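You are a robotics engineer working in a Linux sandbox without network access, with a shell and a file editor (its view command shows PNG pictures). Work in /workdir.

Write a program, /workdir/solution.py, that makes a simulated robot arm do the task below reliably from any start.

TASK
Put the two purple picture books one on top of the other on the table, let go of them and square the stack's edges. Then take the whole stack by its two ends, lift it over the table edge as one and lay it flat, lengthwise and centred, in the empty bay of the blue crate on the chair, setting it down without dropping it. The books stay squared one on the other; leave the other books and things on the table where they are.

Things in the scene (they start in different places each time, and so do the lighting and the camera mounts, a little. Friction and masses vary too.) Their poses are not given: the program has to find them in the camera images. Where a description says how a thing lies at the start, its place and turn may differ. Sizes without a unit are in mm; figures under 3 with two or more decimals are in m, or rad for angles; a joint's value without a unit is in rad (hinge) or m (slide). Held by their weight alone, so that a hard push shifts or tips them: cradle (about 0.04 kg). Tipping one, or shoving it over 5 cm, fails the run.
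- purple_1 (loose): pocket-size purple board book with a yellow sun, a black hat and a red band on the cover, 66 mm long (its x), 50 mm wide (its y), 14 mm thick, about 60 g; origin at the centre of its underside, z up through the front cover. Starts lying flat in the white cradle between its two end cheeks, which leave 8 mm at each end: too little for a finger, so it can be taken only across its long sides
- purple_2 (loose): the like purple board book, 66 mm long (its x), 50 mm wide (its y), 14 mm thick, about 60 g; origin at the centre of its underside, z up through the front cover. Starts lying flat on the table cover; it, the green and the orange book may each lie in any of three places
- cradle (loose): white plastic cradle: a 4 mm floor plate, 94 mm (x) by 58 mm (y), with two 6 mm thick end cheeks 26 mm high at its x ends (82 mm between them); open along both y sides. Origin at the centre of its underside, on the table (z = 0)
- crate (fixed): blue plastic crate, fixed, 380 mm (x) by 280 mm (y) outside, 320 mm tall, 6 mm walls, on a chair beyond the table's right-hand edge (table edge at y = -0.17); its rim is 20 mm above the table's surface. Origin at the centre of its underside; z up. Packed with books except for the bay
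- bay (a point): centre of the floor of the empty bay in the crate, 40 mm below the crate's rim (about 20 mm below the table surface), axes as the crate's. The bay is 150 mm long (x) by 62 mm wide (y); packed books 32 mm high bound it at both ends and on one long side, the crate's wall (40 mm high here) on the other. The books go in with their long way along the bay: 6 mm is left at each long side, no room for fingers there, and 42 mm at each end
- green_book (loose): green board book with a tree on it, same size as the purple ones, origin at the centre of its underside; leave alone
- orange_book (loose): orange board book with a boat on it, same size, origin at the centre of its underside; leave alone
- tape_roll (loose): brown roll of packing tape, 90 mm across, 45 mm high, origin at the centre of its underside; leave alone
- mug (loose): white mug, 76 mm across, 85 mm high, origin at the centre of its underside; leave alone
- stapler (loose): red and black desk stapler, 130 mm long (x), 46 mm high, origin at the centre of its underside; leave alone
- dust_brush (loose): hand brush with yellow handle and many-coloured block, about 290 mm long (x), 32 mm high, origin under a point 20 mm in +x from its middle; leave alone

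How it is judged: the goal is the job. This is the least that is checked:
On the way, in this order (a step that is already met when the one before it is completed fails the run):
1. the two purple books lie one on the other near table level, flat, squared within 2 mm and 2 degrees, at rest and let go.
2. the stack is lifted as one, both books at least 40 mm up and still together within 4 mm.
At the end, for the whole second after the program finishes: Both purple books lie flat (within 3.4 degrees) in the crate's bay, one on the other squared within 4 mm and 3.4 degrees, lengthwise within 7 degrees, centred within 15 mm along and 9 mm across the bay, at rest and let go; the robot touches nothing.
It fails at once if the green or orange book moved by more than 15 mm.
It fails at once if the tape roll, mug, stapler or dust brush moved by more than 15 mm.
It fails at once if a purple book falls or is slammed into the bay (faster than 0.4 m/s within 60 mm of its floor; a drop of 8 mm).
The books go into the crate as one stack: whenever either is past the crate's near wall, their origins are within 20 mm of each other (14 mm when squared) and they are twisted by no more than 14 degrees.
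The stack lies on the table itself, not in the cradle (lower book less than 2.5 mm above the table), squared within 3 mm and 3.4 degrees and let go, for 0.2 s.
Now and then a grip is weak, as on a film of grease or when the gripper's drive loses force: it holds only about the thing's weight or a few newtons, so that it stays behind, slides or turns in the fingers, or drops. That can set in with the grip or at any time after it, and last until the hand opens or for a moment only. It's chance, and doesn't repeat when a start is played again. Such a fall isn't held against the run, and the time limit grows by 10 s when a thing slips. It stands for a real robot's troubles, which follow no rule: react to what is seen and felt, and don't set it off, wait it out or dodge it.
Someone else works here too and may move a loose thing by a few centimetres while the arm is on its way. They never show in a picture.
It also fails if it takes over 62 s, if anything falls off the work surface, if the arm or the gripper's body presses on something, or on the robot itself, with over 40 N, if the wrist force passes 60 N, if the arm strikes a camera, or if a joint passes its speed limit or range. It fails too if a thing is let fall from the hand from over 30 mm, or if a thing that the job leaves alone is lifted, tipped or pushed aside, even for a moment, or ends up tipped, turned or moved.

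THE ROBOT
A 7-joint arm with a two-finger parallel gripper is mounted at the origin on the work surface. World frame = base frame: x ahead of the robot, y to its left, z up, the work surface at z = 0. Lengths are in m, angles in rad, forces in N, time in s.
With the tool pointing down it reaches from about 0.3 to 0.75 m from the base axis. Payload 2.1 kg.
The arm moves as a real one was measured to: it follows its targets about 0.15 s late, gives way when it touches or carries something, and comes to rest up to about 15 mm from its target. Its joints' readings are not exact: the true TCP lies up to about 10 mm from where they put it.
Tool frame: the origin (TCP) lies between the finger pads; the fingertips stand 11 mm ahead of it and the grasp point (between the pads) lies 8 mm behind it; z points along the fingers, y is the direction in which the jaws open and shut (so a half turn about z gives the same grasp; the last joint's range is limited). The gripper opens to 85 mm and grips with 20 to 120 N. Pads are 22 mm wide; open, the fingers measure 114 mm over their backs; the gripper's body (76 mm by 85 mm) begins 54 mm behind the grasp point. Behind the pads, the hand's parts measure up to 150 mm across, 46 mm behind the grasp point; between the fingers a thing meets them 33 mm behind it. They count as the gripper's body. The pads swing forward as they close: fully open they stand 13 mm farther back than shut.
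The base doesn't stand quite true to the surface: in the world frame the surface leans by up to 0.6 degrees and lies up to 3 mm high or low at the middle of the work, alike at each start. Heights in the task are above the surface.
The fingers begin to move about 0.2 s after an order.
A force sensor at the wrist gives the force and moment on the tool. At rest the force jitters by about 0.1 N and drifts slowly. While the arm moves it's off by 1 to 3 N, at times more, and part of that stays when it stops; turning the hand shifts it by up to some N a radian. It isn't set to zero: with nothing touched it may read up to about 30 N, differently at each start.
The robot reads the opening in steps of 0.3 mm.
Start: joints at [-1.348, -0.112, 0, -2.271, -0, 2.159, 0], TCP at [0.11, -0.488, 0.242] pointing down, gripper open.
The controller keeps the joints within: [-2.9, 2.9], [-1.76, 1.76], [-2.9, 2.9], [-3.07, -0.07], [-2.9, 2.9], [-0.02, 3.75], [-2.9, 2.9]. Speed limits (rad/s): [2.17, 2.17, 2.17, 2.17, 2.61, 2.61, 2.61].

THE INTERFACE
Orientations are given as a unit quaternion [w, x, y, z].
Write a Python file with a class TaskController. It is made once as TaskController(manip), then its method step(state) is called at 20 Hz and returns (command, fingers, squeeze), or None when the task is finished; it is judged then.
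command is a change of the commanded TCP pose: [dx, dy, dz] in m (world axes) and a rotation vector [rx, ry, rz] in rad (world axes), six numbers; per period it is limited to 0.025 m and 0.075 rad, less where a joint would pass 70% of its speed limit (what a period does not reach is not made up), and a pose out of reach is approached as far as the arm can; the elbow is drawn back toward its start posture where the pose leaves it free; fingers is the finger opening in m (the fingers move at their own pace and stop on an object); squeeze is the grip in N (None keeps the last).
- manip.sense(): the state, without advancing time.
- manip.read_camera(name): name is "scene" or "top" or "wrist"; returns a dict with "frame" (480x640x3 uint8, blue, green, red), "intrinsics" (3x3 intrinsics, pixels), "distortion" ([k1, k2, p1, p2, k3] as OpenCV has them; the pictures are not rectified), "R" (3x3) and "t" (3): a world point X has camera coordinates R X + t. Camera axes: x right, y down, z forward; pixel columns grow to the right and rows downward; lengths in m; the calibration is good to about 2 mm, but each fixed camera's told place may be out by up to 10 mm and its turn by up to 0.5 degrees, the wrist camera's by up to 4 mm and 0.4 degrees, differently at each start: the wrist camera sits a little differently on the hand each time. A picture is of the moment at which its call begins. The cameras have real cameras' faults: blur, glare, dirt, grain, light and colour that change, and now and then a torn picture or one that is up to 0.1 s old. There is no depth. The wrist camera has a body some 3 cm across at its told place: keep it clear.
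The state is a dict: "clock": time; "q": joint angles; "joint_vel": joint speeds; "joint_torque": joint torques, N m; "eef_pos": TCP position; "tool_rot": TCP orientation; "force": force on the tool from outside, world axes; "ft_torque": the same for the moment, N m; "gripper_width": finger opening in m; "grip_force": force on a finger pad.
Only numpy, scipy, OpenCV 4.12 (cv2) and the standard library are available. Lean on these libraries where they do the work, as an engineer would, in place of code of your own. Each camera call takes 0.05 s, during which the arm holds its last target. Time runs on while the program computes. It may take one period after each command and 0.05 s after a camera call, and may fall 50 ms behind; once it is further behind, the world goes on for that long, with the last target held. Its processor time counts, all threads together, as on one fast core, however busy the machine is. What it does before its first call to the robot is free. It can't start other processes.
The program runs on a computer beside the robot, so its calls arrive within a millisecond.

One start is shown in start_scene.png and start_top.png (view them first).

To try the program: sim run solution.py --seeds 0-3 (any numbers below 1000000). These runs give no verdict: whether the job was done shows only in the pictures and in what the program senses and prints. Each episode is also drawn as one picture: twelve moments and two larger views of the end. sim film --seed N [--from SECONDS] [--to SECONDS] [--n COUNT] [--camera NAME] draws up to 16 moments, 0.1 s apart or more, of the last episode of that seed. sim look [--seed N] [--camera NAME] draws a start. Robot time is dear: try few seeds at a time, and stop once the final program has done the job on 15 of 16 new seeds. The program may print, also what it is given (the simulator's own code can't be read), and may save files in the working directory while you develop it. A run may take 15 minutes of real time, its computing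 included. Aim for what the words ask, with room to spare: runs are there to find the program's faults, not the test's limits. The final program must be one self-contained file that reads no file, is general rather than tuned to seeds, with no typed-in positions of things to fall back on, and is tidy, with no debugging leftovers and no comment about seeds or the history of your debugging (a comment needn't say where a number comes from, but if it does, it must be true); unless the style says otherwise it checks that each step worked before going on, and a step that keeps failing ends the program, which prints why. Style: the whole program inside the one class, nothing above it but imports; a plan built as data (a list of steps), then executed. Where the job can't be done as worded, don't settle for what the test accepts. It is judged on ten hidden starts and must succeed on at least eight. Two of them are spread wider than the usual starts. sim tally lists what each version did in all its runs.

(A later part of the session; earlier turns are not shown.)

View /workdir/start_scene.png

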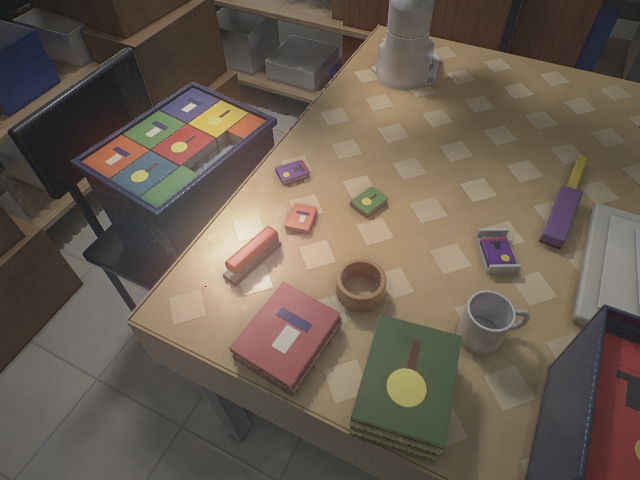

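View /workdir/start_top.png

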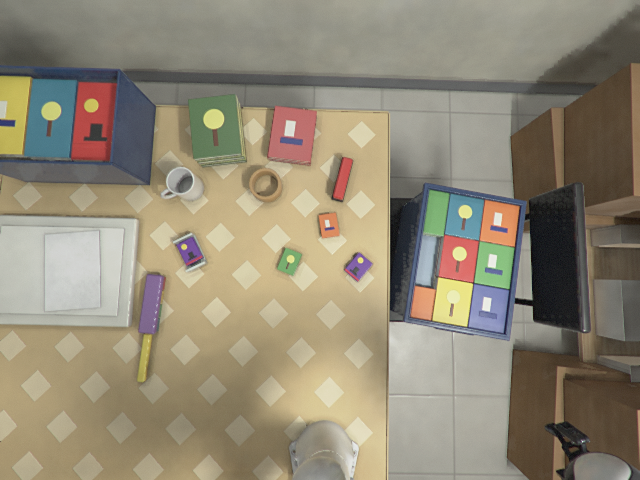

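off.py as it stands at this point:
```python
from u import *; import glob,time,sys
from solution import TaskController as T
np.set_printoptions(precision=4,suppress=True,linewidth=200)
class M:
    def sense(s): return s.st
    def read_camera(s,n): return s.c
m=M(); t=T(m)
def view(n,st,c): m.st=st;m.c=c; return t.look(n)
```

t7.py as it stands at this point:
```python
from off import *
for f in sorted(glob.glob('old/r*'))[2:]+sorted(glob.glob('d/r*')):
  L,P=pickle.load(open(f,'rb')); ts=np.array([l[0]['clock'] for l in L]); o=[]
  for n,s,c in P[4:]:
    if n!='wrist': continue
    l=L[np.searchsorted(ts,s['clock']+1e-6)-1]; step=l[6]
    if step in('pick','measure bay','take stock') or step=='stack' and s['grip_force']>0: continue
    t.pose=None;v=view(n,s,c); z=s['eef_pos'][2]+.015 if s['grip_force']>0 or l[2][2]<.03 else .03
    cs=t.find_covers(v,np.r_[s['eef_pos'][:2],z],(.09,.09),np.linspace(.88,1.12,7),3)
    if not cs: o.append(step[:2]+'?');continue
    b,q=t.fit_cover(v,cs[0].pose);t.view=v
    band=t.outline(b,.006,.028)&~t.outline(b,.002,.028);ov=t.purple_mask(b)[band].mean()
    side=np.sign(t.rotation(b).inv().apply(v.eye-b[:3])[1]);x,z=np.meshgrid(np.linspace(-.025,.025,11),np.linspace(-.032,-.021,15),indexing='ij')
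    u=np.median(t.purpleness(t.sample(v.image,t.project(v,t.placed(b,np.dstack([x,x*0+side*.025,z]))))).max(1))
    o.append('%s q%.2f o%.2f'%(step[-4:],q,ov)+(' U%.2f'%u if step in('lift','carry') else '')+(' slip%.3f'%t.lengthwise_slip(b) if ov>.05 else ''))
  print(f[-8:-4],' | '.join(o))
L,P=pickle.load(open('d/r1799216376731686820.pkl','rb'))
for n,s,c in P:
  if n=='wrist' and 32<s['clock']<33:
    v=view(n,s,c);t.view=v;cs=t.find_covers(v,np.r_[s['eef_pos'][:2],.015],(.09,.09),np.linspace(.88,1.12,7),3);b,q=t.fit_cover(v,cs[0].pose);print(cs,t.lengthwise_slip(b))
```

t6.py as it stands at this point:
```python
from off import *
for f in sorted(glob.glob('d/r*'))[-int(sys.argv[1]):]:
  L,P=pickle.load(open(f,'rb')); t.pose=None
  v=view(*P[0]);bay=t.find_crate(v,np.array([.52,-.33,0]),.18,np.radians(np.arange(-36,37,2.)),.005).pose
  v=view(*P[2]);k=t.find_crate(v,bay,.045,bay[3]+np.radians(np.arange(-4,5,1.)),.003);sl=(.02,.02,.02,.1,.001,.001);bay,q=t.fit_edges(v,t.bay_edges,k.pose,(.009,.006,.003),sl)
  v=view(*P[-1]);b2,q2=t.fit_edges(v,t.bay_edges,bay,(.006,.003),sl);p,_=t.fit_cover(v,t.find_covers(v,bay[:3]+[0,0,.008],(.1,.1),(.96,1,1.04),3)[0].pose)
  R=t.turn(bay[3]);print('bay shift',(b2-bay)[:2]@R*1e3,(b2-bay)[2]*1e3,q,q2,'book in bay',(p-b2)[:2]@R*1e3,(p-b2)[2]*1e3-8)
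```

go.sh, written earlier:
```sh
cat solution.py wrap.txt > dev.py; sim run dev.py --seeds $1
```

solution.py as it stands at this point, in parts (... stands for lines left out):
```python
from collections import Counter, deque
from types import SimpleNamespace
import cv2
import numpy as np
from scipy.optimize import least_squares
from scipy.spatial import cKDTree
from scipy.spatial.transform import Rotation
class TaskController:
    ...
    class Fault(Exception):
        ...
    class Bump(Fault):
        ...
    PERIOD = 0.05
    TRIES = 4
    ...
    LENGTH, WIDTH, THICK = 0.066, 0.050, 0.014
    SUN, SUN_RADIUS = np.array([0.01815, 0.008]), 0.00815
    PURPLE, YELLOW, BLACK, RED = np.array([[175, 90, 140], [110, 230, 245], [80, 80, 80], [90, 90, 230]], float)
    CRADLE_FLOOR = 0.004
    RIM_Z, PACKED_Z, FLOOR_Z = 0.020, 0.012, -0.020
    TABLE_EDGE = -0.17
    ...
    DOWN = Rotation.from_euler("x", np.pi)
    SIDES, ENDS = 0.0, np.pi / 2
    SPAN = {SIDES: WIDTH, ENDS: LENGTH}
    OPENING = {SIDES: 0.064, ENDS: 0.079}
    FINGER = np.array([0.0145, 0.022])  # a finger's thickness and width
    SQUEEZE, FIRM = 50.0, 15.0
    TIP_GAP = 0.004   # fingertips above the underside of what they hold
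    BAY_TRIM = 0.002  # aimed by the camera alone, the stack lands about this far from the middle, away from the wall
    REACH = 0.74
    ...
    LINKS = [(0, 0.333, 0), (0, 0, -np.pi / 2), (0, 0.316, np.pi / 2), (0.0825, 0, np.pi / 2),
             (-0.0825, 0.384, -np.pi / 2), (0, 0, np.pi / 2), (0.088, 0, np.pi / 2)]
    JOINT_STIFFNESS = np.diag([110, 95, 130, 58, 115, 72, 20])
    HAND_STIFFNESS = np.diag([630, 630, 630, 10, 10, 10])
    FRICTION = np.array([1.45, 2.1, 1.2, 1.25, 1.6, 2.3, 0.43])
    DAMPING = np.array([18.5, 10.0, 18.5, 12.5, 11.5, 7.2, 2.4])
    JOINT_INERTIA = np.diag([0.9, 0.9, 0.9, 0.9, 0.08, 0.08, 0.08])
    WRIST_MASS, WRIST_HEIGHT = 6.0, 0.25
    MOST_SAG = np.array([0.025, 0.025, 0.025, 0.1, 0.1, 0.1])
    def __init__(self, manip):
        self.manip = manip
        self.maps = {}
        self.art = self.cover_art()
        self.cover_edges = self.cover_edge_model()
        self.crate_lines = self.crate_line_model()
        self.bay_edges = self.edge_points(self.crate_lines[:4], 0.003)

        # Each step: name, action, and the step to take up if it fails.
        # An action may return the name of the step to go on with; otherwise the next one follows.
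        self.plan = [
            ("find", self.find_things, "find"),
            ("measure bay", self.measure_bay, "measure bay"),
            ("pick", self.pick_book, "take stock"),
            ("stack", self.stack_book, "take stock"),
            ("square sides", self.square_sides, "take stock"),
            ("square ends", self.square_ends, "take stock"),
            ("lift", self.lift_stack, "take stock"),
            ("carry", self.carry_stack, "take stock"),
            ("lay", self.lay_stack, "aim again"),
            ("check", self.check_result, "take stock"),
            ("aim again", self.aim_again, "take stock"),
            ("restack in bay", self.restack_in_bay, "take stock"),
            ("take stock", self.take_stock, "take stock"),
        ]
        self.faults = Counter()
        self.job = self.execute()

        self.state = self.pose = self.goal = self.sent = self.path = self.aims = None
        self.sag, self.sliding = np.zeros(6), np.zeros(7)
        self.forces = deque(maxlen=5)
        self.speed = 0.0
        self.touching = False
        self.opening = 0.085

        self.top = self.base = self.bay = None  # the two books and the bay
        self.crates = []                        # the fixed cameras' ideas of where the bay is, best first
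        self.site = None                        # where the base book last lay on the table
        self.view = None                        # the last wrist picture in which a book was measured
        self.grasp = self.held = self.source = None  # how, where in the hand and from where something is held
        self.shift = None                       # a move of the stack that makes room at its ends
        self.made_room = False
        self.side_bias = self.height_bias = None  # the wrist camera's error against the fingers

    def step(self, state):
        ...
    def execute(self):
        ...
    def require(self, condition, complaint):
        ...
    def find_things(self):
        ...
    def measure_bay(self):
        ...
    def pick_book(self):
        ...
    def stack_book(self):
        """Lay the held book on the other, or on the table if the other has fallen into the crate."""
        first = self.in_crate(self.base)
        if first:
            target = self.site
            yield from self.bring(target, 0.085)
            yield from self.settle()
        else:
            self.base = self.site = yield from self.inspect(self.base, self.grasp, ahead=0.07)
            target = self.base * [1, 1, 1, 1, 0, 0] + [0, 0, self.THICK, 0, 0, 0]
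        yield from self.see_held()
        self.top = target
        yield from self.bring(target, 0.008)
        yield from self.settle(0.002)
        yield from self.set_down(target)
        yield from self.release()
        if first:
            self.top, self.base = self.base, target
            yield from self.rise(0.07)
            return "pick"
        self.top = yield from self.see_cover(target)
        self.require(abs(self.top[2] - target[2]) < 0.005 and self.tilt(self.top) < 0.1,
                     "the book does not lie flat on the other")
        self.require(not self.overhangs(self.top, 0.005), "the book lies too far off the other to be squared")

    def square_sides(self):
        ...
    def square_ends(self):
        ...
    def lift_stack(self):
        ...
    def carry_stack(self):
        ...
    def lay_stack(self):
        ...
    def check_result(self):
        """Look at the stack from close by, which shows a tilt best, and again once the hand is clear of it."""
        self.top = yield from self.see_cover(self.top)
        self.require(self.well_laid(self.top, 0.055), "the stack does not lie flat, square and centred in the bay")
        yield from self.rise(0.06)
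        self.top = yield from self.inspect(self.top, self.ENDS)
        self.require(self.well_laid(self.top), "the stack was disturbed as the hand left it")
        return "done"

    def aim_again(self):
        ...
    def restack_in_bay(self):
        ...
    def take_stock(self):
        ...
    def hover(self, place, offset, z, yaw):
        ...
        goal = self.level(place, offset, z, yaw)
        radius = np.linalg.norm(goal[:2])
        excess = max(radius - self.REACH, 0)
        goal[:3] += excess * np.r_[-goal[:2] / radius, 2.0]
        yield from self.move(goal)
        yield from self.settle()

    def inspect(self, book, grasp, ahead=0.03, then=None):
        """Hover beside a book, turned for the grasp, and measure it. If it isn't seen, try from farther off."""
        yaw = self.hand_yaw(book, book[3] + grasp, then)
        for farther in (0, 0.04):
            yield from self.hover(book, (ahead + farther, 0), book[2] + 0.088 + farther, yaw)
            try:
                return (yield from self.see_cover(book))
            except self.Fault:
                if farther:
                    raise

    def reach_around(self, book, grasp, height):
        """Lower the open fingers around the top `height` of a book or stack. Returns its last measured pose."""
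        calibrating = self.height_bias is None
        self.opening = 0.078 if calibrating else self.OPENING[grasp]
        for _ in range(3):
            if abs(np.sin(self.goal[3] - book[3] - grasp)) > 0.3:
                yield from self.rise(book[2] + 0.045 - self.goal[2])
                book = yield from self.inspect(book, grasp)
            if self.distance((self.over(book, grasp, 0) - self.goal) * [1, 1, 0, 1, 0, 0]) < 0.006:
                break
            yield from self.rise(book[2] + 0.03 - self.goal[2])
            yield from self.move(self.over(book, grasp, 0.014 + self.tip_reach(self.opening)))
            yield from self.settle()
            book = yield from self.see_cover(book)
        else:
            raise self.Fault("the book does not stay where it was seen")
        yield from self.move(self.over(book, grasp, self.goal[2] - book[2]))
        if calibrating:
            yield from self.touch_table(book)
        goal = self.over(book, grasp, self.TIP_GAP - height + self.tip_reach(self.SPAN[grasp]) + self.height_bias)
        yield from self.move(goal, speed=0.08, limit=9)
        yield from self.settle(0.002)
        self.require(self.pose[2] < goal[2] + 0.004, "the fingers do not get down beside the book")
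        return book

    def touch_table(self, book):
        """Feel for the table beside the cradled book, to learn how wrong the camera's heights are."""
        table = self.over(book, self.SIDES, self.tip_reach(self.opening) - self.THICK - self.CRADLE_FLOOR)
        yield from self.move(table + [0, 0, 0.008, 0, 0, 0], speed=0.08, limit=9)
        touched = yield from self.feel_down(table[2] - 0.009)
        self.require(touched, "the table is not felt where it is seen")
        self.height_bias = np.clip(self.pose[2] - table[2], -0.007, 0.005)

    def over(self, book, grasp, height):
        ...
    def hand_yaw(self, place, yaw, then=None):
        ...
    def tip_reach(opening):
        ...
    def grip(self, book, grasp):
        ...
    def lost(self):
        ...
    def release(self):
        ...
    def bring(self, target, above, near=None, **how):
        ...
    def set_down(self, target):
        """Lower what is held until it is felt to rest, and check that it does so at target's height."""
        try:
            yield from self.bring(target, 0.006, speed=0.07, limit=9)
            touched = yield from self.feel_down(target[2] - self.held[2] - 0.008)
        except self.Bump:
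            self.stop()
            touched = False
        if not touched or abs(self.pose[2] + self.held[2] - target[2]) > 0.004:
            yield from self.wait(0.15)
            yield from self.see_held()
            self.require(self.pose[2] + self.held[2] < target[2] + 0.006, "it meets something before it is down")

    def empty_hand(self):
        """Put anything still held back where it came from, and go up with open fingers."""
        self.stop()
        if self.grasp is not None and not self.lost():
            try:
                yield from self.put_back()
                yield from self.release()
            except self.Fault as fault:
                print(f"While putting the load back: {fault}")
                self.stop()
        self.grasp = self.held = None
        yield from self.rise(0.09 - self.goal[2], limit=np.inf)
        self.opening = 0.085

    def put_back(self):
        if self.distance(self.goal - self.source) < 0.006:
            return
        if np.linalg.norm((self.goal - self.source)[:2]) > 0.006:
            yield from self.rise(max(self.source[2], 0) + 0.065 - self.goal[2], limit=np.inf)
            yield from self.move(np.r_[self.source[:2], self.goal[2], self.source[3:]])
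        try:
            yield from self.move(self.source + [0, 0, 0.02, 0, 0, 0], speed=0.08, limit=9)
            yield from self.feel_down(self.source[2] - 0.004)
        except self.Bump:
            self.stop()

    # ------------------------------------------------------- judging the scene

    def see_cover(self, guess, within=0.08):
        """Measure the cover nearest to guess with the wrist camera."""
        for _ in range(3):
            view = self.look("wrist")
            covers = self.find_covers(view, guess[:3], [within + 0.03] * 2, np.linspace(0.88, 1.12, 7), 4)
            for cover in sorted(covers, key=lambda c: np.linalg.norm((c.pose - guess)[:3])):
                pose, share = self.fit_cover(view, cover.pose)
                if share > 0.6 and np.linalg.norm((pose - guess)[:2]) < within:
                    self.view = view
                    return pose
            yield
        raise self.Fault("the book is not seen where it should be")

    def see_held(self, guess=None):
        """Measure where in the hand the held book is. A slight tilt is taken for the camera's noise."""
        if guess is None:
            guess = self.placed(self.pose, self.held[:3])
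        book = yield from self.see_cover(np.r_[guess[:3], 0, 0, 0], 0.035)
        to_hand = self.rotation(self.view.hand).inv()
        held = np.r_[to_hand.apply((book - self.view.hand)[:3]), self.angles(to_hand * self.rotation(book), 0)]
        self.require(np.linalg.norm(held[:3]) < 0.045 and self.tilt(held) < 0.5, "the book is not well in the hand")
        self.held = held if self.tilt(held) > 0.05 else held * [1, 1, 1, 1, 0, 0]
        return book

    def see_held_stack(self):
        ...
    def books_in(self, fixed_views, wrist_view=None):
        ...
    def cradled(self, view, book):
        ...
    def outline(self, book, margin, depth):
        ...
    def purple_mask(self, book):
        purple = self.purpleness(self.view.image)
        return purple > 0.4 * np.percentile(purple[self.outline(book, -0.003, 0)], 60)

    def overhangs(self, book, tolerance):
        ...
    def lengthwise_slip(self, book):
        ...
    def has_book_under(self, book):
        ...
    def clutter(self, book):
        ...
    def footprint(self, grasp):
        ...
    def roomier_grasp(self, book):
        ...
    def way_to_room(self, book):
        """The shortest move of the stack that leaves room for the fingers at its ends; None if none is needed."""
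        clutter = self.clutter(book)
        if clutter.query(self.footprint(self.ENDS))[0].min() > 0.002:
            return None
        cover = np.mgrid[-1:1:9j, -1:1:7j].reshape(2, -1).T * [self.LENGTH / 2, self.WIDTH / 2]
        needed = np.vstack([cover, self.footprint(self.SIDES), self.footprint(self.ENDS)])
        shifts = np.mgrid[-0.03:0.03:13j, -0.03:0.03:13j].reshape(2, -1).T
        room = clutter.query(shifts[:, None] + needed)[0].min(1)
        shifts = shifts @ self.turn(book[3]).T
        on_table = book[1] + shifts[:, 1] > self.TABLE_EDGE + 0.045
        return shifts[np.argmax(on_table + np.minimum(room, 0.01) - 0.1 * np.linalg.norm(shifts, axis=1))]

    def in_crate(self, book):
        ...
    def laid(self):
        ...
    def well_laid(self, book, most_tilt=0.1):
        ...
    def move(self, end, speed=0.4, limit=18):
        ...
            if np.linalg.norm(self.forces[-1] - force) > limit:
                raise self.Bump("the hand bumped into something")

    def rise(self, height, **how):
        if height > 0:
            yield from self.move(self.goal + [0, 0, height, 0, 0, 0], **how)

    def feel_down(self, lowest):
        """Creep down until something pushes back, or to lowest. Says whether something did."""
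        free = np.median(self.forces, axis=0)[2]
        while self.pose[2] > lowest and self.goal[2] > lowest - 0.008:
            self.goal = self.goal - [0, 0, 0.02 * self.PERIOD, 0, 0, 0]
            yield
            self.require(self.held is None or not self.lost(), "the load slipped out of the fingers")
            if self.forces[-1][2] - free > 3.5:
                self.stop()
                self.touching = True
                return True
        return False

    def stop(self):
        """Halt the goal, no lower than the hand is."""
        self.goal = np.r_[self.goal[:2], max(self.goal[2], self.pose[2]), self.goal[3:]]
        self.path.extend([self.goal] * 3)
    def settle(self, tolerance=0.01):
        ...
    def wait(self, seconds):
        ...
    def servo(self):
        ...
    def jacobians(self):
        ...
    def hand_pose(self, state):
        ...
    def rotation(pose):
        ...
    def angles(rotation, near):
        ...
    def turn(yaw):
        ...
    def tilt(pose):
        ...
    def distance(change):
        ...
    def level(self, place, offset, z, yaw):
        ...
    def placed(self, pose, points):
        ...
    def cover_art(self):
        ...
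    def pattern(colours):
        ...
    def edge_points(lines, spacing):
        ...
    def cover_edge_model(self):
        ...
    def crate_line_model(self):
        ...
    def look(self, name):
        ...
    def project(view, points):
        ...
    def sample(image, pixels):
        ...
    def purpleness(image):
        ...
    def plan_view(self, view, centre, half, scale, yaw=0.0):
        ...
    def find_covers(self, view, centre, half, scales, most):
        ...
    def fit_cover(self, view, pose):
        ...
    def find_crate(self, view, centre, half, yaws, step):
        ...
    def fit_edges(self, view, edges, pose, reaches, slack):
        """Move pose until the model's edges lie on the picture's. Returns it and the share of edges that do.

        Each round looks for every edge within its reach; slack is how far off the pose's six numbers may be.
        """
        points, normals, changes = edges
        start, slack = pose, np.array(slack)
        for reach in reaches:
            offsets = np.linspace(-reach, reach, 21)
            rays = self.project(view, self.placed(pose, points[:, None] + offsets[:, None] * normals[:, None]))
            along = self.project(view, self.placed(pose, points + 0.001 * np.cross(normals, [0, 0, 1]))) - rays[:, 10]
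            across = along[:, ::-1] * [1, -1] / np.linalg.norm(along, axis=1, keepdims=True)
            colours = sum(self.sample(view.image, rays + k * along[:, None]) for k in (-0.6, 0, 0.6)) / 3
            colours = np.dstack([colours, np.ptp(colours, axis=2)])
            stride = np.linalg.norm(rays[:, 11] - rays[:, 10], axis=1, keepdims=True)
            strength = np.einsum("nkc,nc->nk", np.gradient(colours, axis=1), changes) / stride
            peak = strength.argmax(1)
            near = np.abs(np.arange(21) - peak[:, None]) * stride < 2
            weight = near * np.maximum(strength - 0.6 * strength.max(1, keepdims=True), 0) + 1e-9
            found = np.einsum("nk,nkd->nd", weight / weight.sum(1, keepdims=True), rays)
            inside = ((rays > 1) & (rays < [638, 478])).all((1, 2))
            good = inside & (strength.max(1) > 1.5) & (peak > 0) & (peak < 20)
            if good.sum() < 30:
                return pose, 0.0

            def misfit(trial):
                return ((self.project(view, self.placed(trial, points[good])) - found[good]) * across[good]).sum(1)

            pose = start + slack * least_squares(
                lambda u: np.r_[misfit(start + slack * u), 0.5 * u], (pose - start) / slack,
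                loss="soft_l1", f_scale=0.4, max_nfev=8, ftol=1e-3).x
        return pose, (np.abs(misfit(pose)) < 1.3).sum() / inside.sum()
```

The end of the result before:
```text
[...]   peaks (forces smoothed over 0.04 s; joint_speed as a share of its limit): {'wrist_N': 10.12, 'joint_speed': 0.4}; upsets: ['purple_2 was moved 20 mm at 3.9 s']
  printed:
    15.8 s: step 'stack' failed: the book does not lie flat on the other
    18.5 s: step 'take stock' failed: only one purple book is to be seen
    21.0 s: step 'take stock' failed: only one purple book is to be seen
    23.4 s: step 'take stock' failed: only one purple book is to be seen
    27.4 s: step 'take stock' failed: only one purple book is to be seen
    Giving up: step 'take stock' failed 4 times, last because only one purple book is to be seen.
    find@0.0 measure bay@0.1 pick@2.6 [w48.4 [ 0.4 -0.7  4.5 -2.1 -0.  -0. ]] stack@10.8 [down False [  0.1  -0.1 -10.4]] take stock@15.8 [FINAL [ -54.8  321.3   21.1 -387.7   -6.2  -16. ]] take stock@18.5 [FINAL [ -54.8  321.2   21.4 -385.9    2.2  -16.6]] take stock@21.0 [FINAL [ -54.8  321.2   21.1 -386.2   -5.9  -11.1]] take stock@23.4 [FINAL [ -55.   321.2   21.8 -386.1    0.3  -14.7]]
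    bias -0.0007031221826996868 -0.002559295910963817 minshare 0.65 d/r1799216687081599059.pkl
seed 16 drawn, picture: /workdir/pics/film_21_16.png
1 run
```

```bash
cd /workdir; cat > t9.py <<'E'
from off import *
ims=[]
for f,a,b in(('d/r1799216647324383538.pkl',45,50),('d/r1799216687081599059.pkl',11,19)):
  L,P=pickle.load(open(f,'rb'))
  for n,s,c in P:
    if n=='wrist' and a<s['clock']<b:
        t.pose=None;v=view(n,s,c);t.view=v;im=c['frame'].copy();im=v.image.astype(np.uint8)
        cs=t.find_covers(v,np.r_[s['eef_pos'][:2],.02],(.13,.13),np.linspace(.88,1.12,7),3)
        for k in cs:
            p,q=t.fit_cover(v,k.pose);print(s['clock'],k.pose[:4],k.match,p,q)
            for x in t.project(v,t.placed(p,t.cover_edges[0])).round().astype(int): im[np.clip(x[1],0,479),np.clip(x[0],0,639)]=(0,255,0)
            if a>40: im[t.purple_mask(p)&~t.outline(p,.003,.028)]=(0,0,255)
        ims.append(im)
while len(ims)<9: ims.append(ims[0]*0)
cv2.imwrite('m.png',np.vstack([np.hstack(ims[i:i+3]) for i in (0,3,6)]))
E
python3 t9.py
```

View /workdir/m.png

```text
45.8667 [ 0.5504 -0.2844  0.02    2.9671] 0.7996354989691214 [ 0.5504 -0.2858  0.019   2.9436 -0.0005 -0.0181] 1.0
47.3667 [ 0.5505 -0.2871  0.02    2.9671] 0.8495834821313817 [ 0.5504 -0.288   0.0187  2.9415  0.0089 -0.0266] 1.0
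48.5667 [ 0.5503 -0.2894  0.02    2.9671] 0.921338099339672 [ 0.5501 -0.29    0.0205  2.9383  0.0766 -0.0331] 1.0
49.4667 [ 0.5504 -0.2872  0.02    2.9671] 0.8647534883438246 [ 0.5504 -0.2879  0.0189  2.9406  0.0218 -0.0399] 1.0
13.0 [0.4911 0.0117 0.0433 2.7053] 0.8070793791954802 [ 0.4925  0.0124  0.0388  2.7195 -0.1753  0.1133] 0.4968944099378882
13.05 [0.4911 0.0116 0.0433 2.7053] 0.8091829461772768 [ 0.4921  0.0128  0.0389  2.7003 -0.2025 -0.0545] 0.4720496894409938
15.5 [ 0.4964  0.0125  0.0359 -0.5236] 0.7522230268091181 [ 0.4923  0.0117  0.0413 -0.4506 -0.0032 -0.0089] 0.9751552795031055
15.85 [ 0.493   0.0115  0.0359 -0.4363] 0.8896194493175725 [ 0.4929  0.0118  0.036  -0.4557 -0.0105 -0.0085] 1.0
17.45 [ 0.4928  0.0099  0.0431 -0.4363] 0.915594524982303 [ 0.4949  0.0102  0.0353 -0.4568 -0.0142 -0.0087] 1.0
18.5083 [ 0.4931  0.0106  0.0376 -0.4363] 0.9477993956337796 [ 0.4939  0.011   0.0356 -0.458  -0.0065 -0.0146] 0.9937888198757764
```

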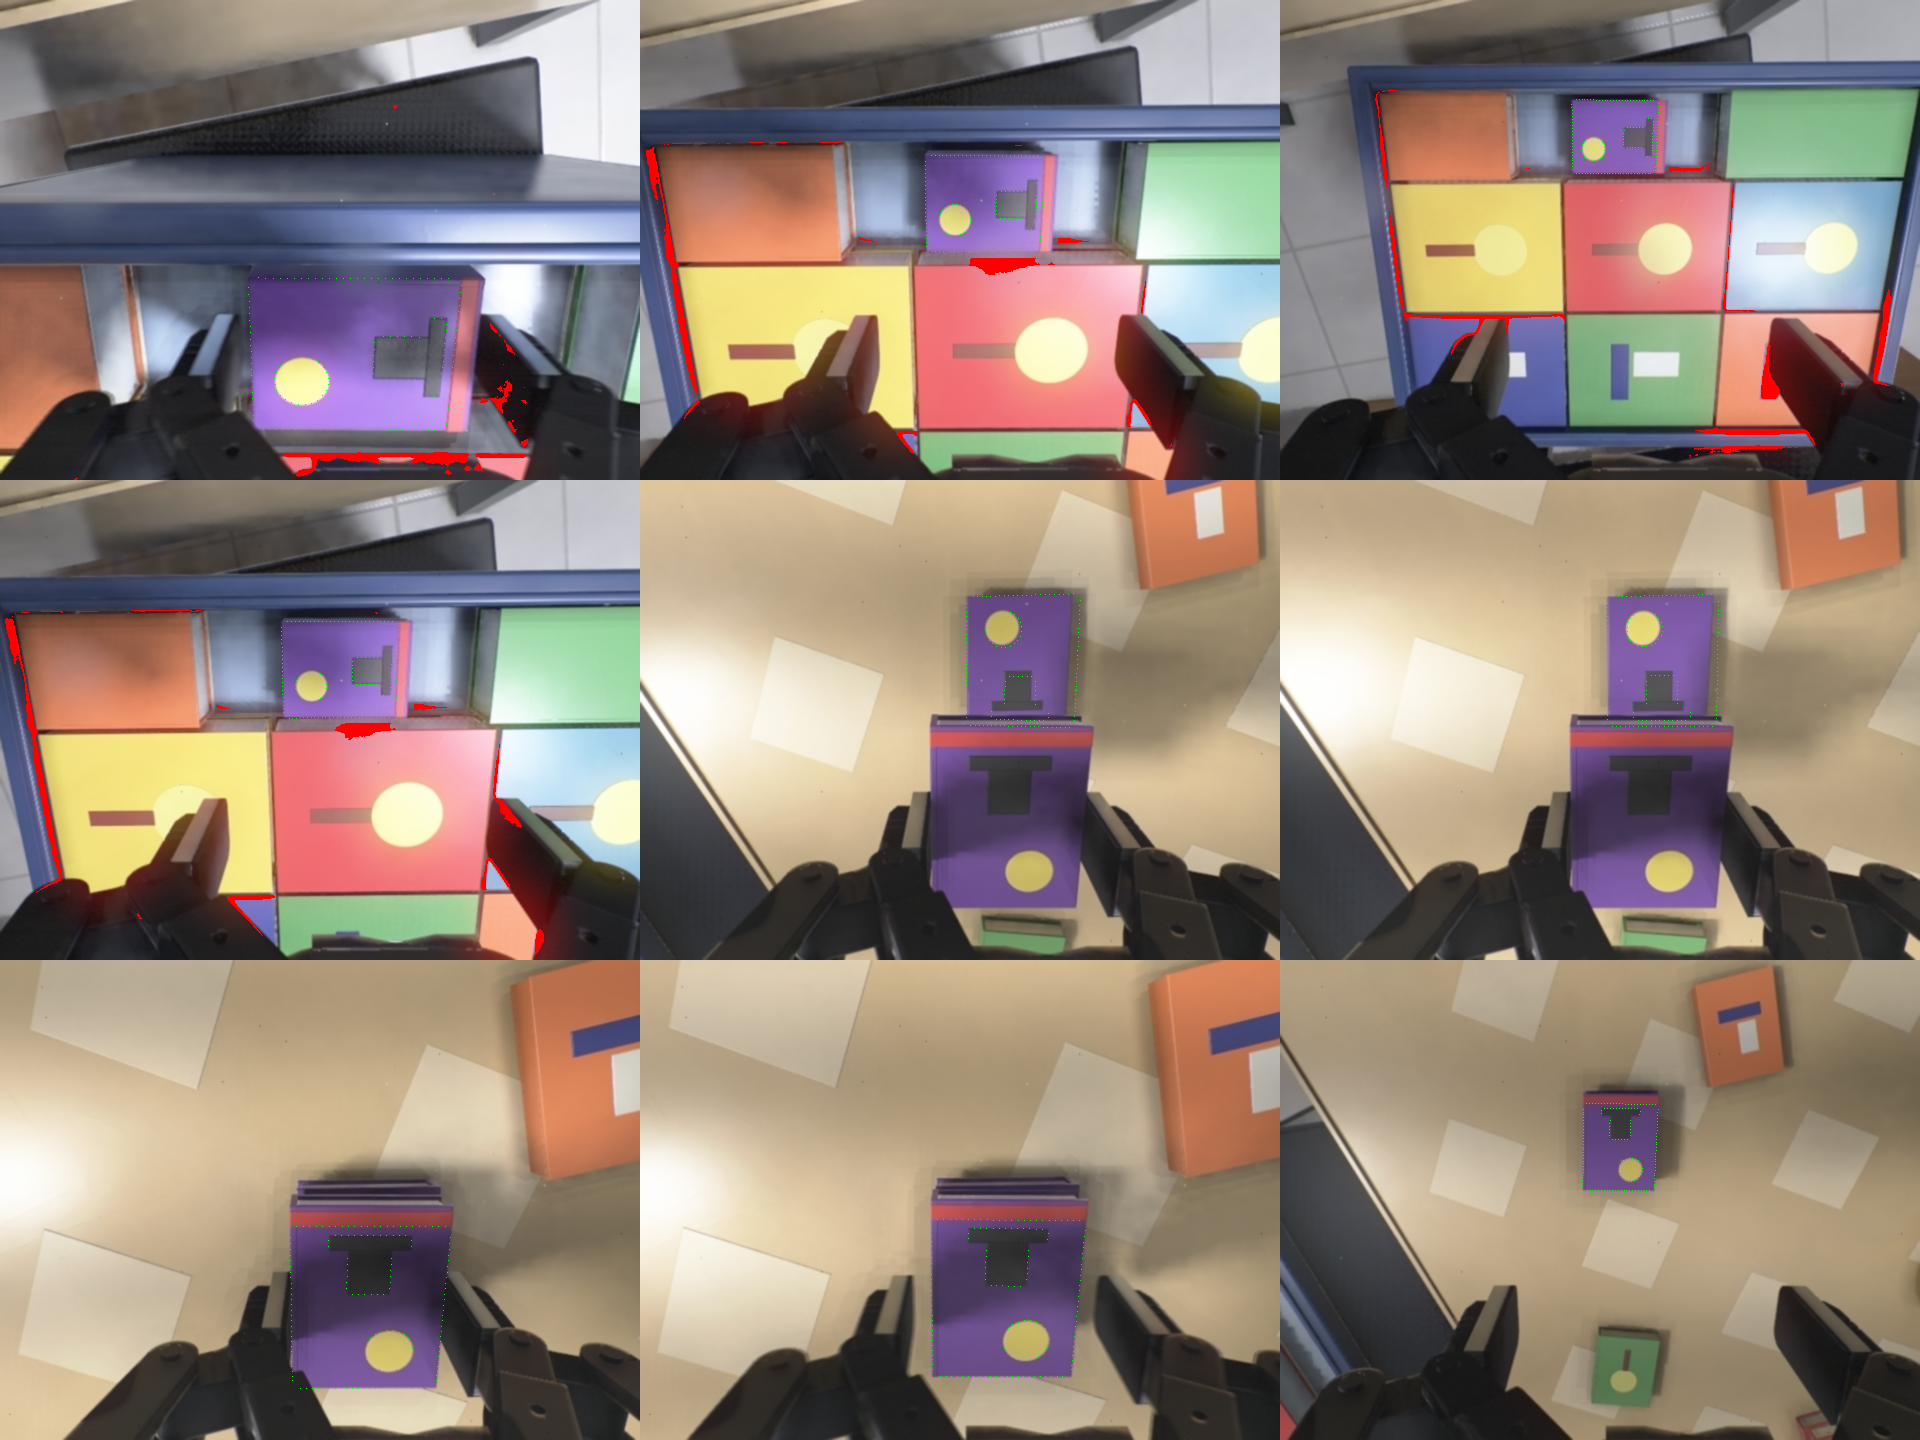

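```bash
cd /workdir; python3 - <<'E'
s=open('solution.py').read()
def rep(a,b,n=1):
    global s
    assert s.count(a)==n,(s.count(a),a); s=s.replace(a,b)
def between(a,b,new):
    global s
    i=s.index(a);j=s.index(b,i);s=s[:i]+new+s[j:]
between('    def inspect','    def reach_around','''    def inspect(self, book, grasp, ahead=0.03, then=None):
        """Hover beside a book, turned for the grasp, and measure it; from higher up if it isn't all in sight."""
        yaw = self.hand_yaw(book, book[3] + grasp, then)
        for higher, clear in ((0, 0.87), (0.03, 0.8), (0.06, 0.6)):
            yield from self.hover(book, (ahead, 0), book[2] + 0.088 + higher, yaw)
            try:
                return (yield from self.see_cover(book, clear=clear))
            except self.Fault:
                book = np.r_[self.glimpse, book[2:]]
        raise self.Fault("the book is not seen clearly where it should be")

''')
between('    def see_cover','    def see_held(','''    def see_cover(self, guess, within=0.08, clear=0.6):
        """Measure the cover nearest to guess with the wrist camera; the share clear of its edges must fit."""
        self.glimpse = guess[:2]
        for _ in range(3):
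            view = self.look("wrist")
            covers = self.find_covers(view, guess[:3], [within + 0.03] * 2, np.linspace(0.88, 1.12, 7), 4)
            for cover in sorted(covers, key=lambda c: np.linalg.norm((c.pose - guess)[:3])):
                if np.linalg.norm((cover.pose - guess)[:2]) < within:
                    pose, share = self.fit_cover(view, cover.pose)
                    if share > clear:
                        self.view = view
                        return pose
                    if cover.match > 0.6:
                        self.glimpse = cover.pose[:2]
            yield
        raise self.Fault("the book is not seen where it should be")

''')
rep('''        self.grasp = self.held = self.source''','''        self.glimpse = None                     # where a partly hidden book seemed to be
        self.grasp = self.held = self.source''')
rep("ahead=0.07)","ahead=0.075)")
rep(".sum() / inside.sum()",".sum() / len(points)")
rep('''        purple = self.purpleness(self.view.image)
        return purple > 0.4 * np.percentile(purple[self.outline(book, -0.003, 0)], 60)''','''        """Where the last wrist picture is about as purple as the book's cover, and not reddish."""
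        image = self.view.image
        purple = self.purpleness(image)
        cover = np.percentile(purple[self.outline(book, -0.003, 0)], 60)
        return (purple > max(0.45 * cover, 0.08)) & (image[..., 0] > 0.9 * image[..., 2])''')
between('''        try:
            yield from self.bring(target, 0.006''','    def empty_hand','''        try:
            yield from self.bring(target, 0.007, speed=0.07, limit=9)
            yield from self.feel_down(target[2] - self.held[2] - 0.022)
        except self.Bump:
            self.stop()
        if self.placed(self.pose, self.held[:3])[2] > target[2] + 0.0045:
            yield from self.wait(0.15)
            book = yield from self.see_held()
            self.require(book[2] < target[2] + 0.007, "it meets something before it is down")

''')
between('    def feel_down','    def stop','''    def feel_down(self, lowest):
        """Creep down until something pushes back, which must happen above lowest."""
        free = np.median(self.forces, axis=0)[2]
        while self.forces[-1][2] - free < 3.5:
            self.require(self.goal[2] > lowest - 0.003, "nothing is felt where a surface should be")
            self.goal = self.goal - [0, 0, 0.02 * self.PERIOD, 0, 0, 0]
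            yield
            self.require(self.held is None or not self.lost(), "the load slipped out of the fingers")
        self.stop()
        self.touching = True

''')
rep('''        touched = yield from self.feel_down(table[2] - 0.009)
        self.require(touched, "the table is not felt where it is seen")
''','''        yield from self.feel_down(table[2] - 0.01)
''')
rep("yield from self.feel_down(self.source[2] - 0.004)","yield from self.feel_down(self.source[2] - 0.02)")
rep('''        self.top = yield from self.inspect(self.top, self.ENDS)
        self.require(self.well_laid(self.top), "the stack was disturbed as the hand left it")''','''        book = yield from self.inspect(self.top, self.ENDS)
        self.require(np.linalg.norm((book - self.top)[:3]) < 0.005, "the stack was disturbed as the hand left it")''')
open('solution.py','w').write(s)
E
python3 t7.py | cut -c1-330 | sed 's/ o0.00//g' | tail -22; sed -n '/def set_down/,/def empty_hand/p' solution.py
```

```text
2442 ides q1.00 | ides q0.85 | ends q1.00 | ends q1.00 | ends q0.95 | lift q1.00 U0.13 | lift q0.95 U0.13 | arry q0.86 U0.09 | lay q0.95 | heck q0.99
2779 ides q0.99 | ides q0.87 | ends q1.00 | ends q1.00 | ends q0.95 | lift q1.00 U0.27 | lift q0.97 U0.28 | arry q0.97 U0.29 | lay q0.96 | heck q1.00
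0759 ides q0.96 | ides q0.83 | ends q1.00 | ends q1.00 | ends q0.98 | lift q1.00 U0.16 | lift q0.98 U0.16 | arry q0.98 U0.14 | lay q0.88 | heck q0.99
2609 ides q1.00 | ides q0.85 | ends q1.00 | ends q1.00 | ends q0.89 | lift q1.00 U0.26 | lift q0.88 U0.25 | arry q0.90 U0.26 | lay q0.86 | heck q0.99
3886 ides q1.00 | ides q0.78 | ends q1.00 | ends q1.00 | ends q0.89 | lift q0.98 U0.02 | lift q0.88 U0.02 | arry q0.89 U0.03 | lay q0.82 | heck q1.00
4310 ides q0.96 | ides q0.79 | ends q1.00 | ends q1.00 | ends q0.96 | lift q1.00 U0.11 | lift q0.96 U0.11 | arry q0.96 U0.10 | lay q0.81 | heck q1.00
6688 ides q0.94 | ides q0.86 | ends q1.00 | ends q1.00 | ends q0.93 | lift q0.98 U0.11 | lift q0.93 U0.09 | arry q0.93 U0.04 | lay q0.79 | heck q0.97
7978 ides q0.97 | ides q0.77 | ends q1.00 | ends q1.00 | ends q0.83 | lift q0.85 U0.26 | lift q0.77 U0.26 | arry q0.78 U0.27 | lay q0.70 | heck q1.00
4178 ides q0.98 | ides q0.89 | ends q1.00 | ends q0.98 | ends q0.95 | lift q1.00 U0.24 | lift q0.95 U0.25 | arry q0.94 U0.25 | lay q0.91 | lay q1.00 | heck q1.00
1458 ides q0.96 | ides q0.79 | ends q1.00 | ends q1.00 | ends q0.98 | lift q1.00 U0.11 | lift q0.98 U0.11 | arry q0.98 U0.08 | lay q0.81 | lay q0.99 | heck q1.00
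6213 ides q1.00 | ides q0.88 | ends q1.00 | ends q0.98 | ends q0.89 | lift q0.94 U0.14 | lift q0.90 U0.15 | arry q0.89 U0.10 | lay q0.74 | lay q0.92 | heck q1.00
5271 ides q1.00 | ides q0.83 | ends q0.99 | ends q1.00 | ends q0.96 | lift q0.95 U0.23 | lift q0.95 U0.21 | arry q0.95 U0.24 | lay q0.87 | lay q1.00 | heck q1.00
8730 ides q0.98 | ides q0.75 | ends q0.99 | ends q1.00 | ends q0.92 | lift q0.98 U0.11 | lift q0.94 U0.09 | arry q0.95 U0.09 | lay q0.82 | heck q0.98 | heck q1.00
6456 ides q0.98 | ides q0.80 | ends q1.00 | ends q1.00 | ends q0.93 | lift q1.00 U0.16 | lift q0.95 U0.17 | arry q0.95 U0.18 | ides q0.93 o0.09 slip0.000 | ides q0.87 o0.08 slip0.000 | ides q0.91 | ends q1.00 | ends q1.00 o0.02 | ends q0.97 | lift q1.00 U0.1
6820 ides q0.97 | ides q0.86 | ends q1.00 | ends q0.99 | ends q0.83 | lift q0.95 U0.04 | lift q0.86 U0.05 | arry q0.83 U0.04 | lay q0.95 | ides q0.98 | ides q1.00 | ides q0.99 | ides q0.84 | ends q1.00 | ends q1.00
9427 ides q0.98 | ides q0.85 | ends q1.00 | ends q0.99 | ends q0.83 | lift q0.95 U0.05 | lift q0.83 U0.05 | arry q0.83 U0.08 | lay q0.89
3538 ides q0.99 | ides q0.87 | ends q1.00 | ends q1.00 | ends q0.94 | lift q1.00 U0.16 | lift q0.94 U0.17 | lift q0.89 U0.15 | lift q0.78 U0.15 | lift q0.79 U0.14 | ides q1.00 | ides q1.00 | ides q0.83 | ends q1.00 | ends q1.00 | ends q0.94
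9059 
    def set_down(self, target):
        """Lower what is held until it is felt to rest, and check that it does so at target's height."""
        try:
            yield from self.bring(target, 0.007, speed=0.07, limit=9)
            yield from self.feel_down(target[2] - self.held[2] - 0.022)
        except self.Bump:
            self.stop()
        if self.placed(self.pose, self.held[:3])[2] > target[2] + 0.0045:
            yield from self.wait(0.15)
            book = yield from self.see_held()
            self.require(book[2] < target[2] + 0.007, "it meets something before it is down")

    def empty_hand(self):
Traceback (most recent call last):
  File "/workdir/t7.py", line 17, in <module>
    L,P=pickle.load(open('d/r1799216376731686820.pkl','rb'))
                    ~~~~^^^^^^^^^^^^^^^^^^^^^^^^^^^^^^^^^^^
FileNotFoundError: [Errno 2] No such file or directory: 'd/r1799216376731686820.pkl'
```

```bash
cd /workdir; python3 - <<'E'
s=open('solution.py').read()
a="        while self.forces[-1][2] - free < 3.5:"
assert a in s
s=s.replace(a,"        while min(self.forces[-1][2], self.forces[-2][2]) < free + 3 and self.forces[-1][2] < free + 6:")
open('solution.py','w').write(s)
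E
mv d/r* old/; sed 's/.min() > 0.002:$/.min() > 0.045:/; s/np.minimum(room, 0.01)/np.minimum(room, 0.06)/' solution.py | cat - wrap.txt > dev_r.py; sim run dev_r.py --seeds 16; sh go.sh 17-22
```

```text
seed 16: ran (34.76 s, 0.31 s of it while the program computed)
  peaks (forces smoothed over 0.04 s; joint_speed as a share of its limit): {'wrist_N': 10.83, 'joint_speed': 0.5}; upsets: ['purple_2 was moved 20 mm at 4.0 s']
  printed:
    30.0 s: step 'check' failed: the stack does not lie flat, square and centred in the bay
    33.4 s: the stack lies in the bay.
    find@0.0 measure bay@0.1 pick@2.6 [w48.7 [ 0.3 -0.7  4.7 -3.1 -0.  -0. ]] stack@10.9 [down True [ 1.1  0.1 -1.6]] square sides@15.7 [w49.0 [-0.4 -0.7 16.3 -2.2 -0.  -0. ]] square ends@18.1 [w65.1 [   1.4   -0.9   20.8 1566.2   -0.     0. ]] lift@23.6 [w65.1 [   2.    -1.    19.8 1565.6   -0.     0. ]] carry@25.1 lay@26.8 [down True [ 0.1 -0.1  4.4]] check@30.0 [FINAL [  0.4   1.9   4.1   6.4 -12.2 -20.3]] take stock@30.0 [FINAL [  0.8   0.4   4.1   0.6  -2.8 -49.6]]
    bias -0.000729644300634713 -0.0024950167452312553 minshare 0.83 d/r1799216833162271839.pkl
seed 16 drawn, picture: /workdir/pics/film_22_16.png
1 run
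seed 17: ran (34.86 s, 0.21 s of it while the program computed)
  peaks (forces smoothed over 0.04 s; joint_speed as a share of its limit): {'wrist_N': 11.16, 'joint_speed': 0.62}
  printed:
    33.5 s: the stack lies in the bay.
    find@0.0 measure bay@0.1 pick@2.8 [w48.7 [ 0.7 -0.6  4.4 -2.4 -0.   0. ]] stack@10.8 [down True [-0.4 -0.1 -1.6]] square sides@17.2 [w49.0 [ 0.6 -0.6 17.5  0.5  0.   0. ]] square ends@19.2 [w65.1 [  -3.2   -0.7   22.2 1562.4   -0.    -0. ]] lift@24.8 [w65.1 [  -3.4   -0.7   20.6 1562.    -0.    -0. ]] carry@26.3 lay@28.8 [down True [ 0.4 -0.2  2.9]] check@32.1 [FINAL [  0.6   1.9   2.6   2.7  -8.9 -17.5]]
    bias -0.0005752442109178694 -0.0031186223411315325 minshare 0.65 d/r1799216893717624311.pkl
seed 18: ran (33.07 s, 0.23 s of it while the program computed)
  peaks (forces smoothed over 0.04 s; joint_speed as a share of its limit): {'wrist_N': 13.04, 'joint_speed': 0.51}; upsets: ['purple_2 was moved 35 mm at 4.0 s']
  printed:
    31.7 s: the stack lies in the bay.
    find@0.0 measure bay@0.1 pick@2.6 [w48.7 [ 1.8  0.4  5.8 -5.8 -0.   0. ]] stack@10.6 [down True [ 0.1  0.4 -1.7]] square sides@15.6 [w49.0 [ 2.   0.4 17.7 -4.6 -0.   0. ]] square ends@17.7 [w65.1 [   -2.6     0.5    22.4 -1561.3    -0.      0. ]] lift@23.3 [w65.1 [   -1.8     0.5    21.3 -1560.7     0.      0. ]] carry@24.8 lay@27.1 [down True [-0.4  0.2  2.6]] check@30.2 [FINAL [  0.3   1.9   2.1   3.6  -3.8 -15.7]]
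    bias 0.0004384042687118241 -0.003910081750110293 minshare 0.76 d/r1799216892180701771.pkl
seed 19: ran (30.66 s, 0.21 s of it while the program computed)
  peaks (forces smoothed over 0.04 s; joint_speed as a share of its limit): {'wrist_N': 11.17, 'joint_speed': 0.5}
  printed:
    29.3 s: the stack lies in the bay.
    find@0.0 measure bay@0.1 pick@2.6 [w48.7 [  0.   -2.1   2.7 -13.6  -0.   -0. ]] stack@10.0 [down True [ 0.1 -0.5 -0.6]] square sides@13.0 [w49.2 [-1.7 -2.1 15.3 -1.6 -0.  -0. ]] square ends@15.2 [w65.1 [   0.8   -2.2   19.7 1561.8   -0.    -0. ]] lift@20.8 [w65.1 [   0.8   -2.3   18.3 1562.6   -0.     0. ]] carry@22.3 lay@24.3 [down True [ 0.5 -0.2  2.9]] check@27.6 [FINAL [  0.8   1.9   3.1   7.2   2.8 -17.7]]
    bias -0.0021297575302118782 -0.0005475198351337926 minshare 0.77 d/r1799216887705243222.pkl
seed 20: ran (31.27 s, 0.22 s of it while the program computed)
  peaks (forces smoothed over 0.04 s; joint_speed as a share of its limit): {'wrist_N': 10.59, 'joint_speed': 0.48}; upsets: ['purple_2 was moved 26 mm at 3.7 s']
  printed:
    29.9 s: the stack lies in the bay.
    find@0.0 measure bay@0.1 pick@2.5 [w48.4 [ 0.5  0.2  3.7  1.8 -0.  -0. ]] stack@10.2 [down True [-1.3  0.1 -1. ]] square sides@14.5 [w49.0 [-2.2  0.3 16.   0.5  0.  -0. ]] square ends@16.4 [w65.1 [  -1.7    0.    20.2 1572.5   -0.    -0. ]] lift@22.1 [w65.1 [  -1.7    0.    19.5 1571.5   -0.    -0. ]] carry@23.5 lay@25.2 [down True [ 0.2 -0.2  3.1]] check@28.5 [FINAL [  0.6   1.7   3.3   6.   -4.8 -25.1]]
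    bias 0.00015324721687267576 -0.00189305626246347 minshare 0.78 d/r1799216889192074020.pkl
seed 21: ran (30.15 s, 0.2 s of it while the program computed)
  peaks (forces smoothed over 0.04 s; joint_speed as a share of its limit): {'wrist_N': 11.07, 'joint_speed': 0.5}
  printed:
    28.8 s: the stack lies in the bay.
    find@0.0 measure bay@0.1 pick@2.8 [w48.7 [ 0.7  0.1  3.5  3.8 -0.   0. ]] stack@9.8 [down True [ 0.6 -0.6 -1.2]] square sides@13.0 [w49.0 [-3.2 -0.  16.3  5.4 -0.   0. ]] square ends@15.0 [w65.1 [   1.7   -0.2   20.3 1570.9   -0.     0. ]] lift@20.6 [w65.1 [   2.1   -0.2   19.5 1570.3   -0.     0. ]] carry@22.1 lay@24.1 [down True [-0.4  0.2  1.4]] check@27.3 [FINAL [  0.2   2.    1.3   4.2 -13.2 -18. ]]
    bias 8.250910395904323e-05 -0.0019584453350630655 minshare 0.74 d/r1799216937854794338.pkl
seed 22: ran (32.99 s, 0.24 s of it while the program computed)
  peaks (forces smoothed over 0.04 s; joint_speed as a share of its limit): {'wrist_N': 11.35, 'joint_speed': 0.7}
  printed:
    31.6 s: the stack lies in the bay.
    find@0.0 measure bay@0.1 pick@2.5 [w48.7 [ 0.8  0.6  1.2  2.1 -0.   0. ]] stack@10.7 [down True [ 0.4 -0.  -2.2]] square sides@15.6 [w49.2 [ 0.9  0.6 13.8  2.4  0.  -0. ]] square ends@17.7 [w65.1 [  -3.5    0.4   18.2 1575.1   -0.    -0. ]] lift@23.3 [w65.1 [  -2.9    0.4   17.5 1575.    -0.    -0. ]] carry@24.7 lay@26.9 [down True [ 0.4 -0.2  2.2]] check@30.2 [FINAL [  0.6   1.6   1.7   6.3  -7.4 -14.7]]
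    bias 0.0005878356287784545 0.00025017995385013744 minshare 0.80 d/r1799216942889860518.pkl
seed 17 drawn, picture: /workdir/pics/film_28_17.png
seed 18 drawn, picture: /workdir/pics/film_28_18.png
seed 19 drawn, picture: /workdir/pics/film_28_19.png
seed 20 drawn, picture: /workdir/pics/film_28_20.png
seed 21 drawn, picture: /workdir/pics/film_28_21.png
seed 22 drawn, picture: /workdir/pics/film_28_22.png
6 run
```

```bash
cd /workdir; cat > t9.py <<'E'
from off import *
ims=[]
f='d/r1799216833162271839.pkl'
L,P=pickle.load(open(f,'rb'))
for n,s,c in P:
    if n=='wrist' and (19<s['clock']<20.9 or 29<s['clock']):
        t.pose=None;v=view(n,s,c);t.view=v;im=v.image.astype(np.uint8)
        cs=t.find_covers(v,np.r_[s['eef_pos'][:2],.025],(.13,.13),np.linspace(.88,1.12,7),3)
        for k in cs[:1]:
            p,q=t.fit_cover(v,k.pose);band=t.outline(p,.007,.028)&~t.outline(p,.003,.028);t.site=np.r_[0,0,.022];cl=t.clutter(p)
            print(s['clock'],k.match,p,q,t.purple_mask(p)[band].mean(),cl.n,cl.query(t.footprint(t.ENDS))[0].min())
            im[t.purple_mask(p)&~t.outline(p,.003,.028)]=(0,0,255)
            for x in t.project(v,t.placed(np.r_[p[:2],.022,p[3],0,0],np.c_[cl.data,cl.data[:,0]*0])).round().astype(int): im[np.clip(x[1],0,479),np.clip(x[0],0,639)]=(255,0,0)
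        ims.append(im)
while len(ims)<6: ims.append(ims[0]*0)
cv2.imwrite('m.png',np.vstack([np.hstack(ims[i:i+3]) for i in (0,3)]))
E
python3 t9.py; grep -n "0.045:" dev_r.py; python3 t6.py 6
```

View /workdir/m.png

```text
20.3333 0.937093767395764 [ 0.4894  0.012   0.0358 -0.432  -0.0151 -0.0148] 1.0 0.0 446 0.04617810281670753
29.9833 0.6868453432792326 [ 0.5264 -0.3116  0.0185 -0.064  -0.0122 -0.0204] 0.9924812030075187 0.11003584229390681 207 0.023714718224009692
31.9333 0.9181382510452036 [ 0.5271 -0.3145  0.0186 -0.0735 -0.0095 -0.067 ] 1.0 0.0 3661 0.019967127059972535
33.4083 0.9308206049955099 [ 0.5268 -0.3131  0.0186 -0.0698 -0.0032 -0.0493] 1.0 0.0 3360 0.020281756668751243
589:        if clutter.query(self.footprint(self.ENDS))[0].min() > 0.045:
bay shift [-0.436   1.5806] 3.8835835981538374 0.7777777777777778 0.9814814814814815 book in bay [ 1.9339 -0.5578] -1.1098396178040453
bay shift [0.1142 1.392 ] 3.8105422261952535 0.7901234567901234 0.9938271604938271 book in bay [ 0.503  -1.6219] -0.9635394978110607
bay shift [-0.3264  1.3063] 2.9628531314134197 0.7777777777777778 0.9444444444444444 book in bay [ 1.3474 -0.8893] -0.7054040560604333
bay shift [-0.2482  1.4537] 3.2799101317952104 0.6975308641975309 0.9259259259259259 book in bay [ 1.6475 -1.1102] -1.2012296395190436
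bay shift [-0.2827  1.3838] 2.152617038497992 0.9444444444444444 1.0 book in bay [ 1.4686 -0.7433] -0.9646685723569952
bay shift [0.1754 1.6238] 2.560268501552392 0.8148148148148148 0.9938271604938271 book in bay [ 0.5272 -1.2468] -1.1275733459156827
```

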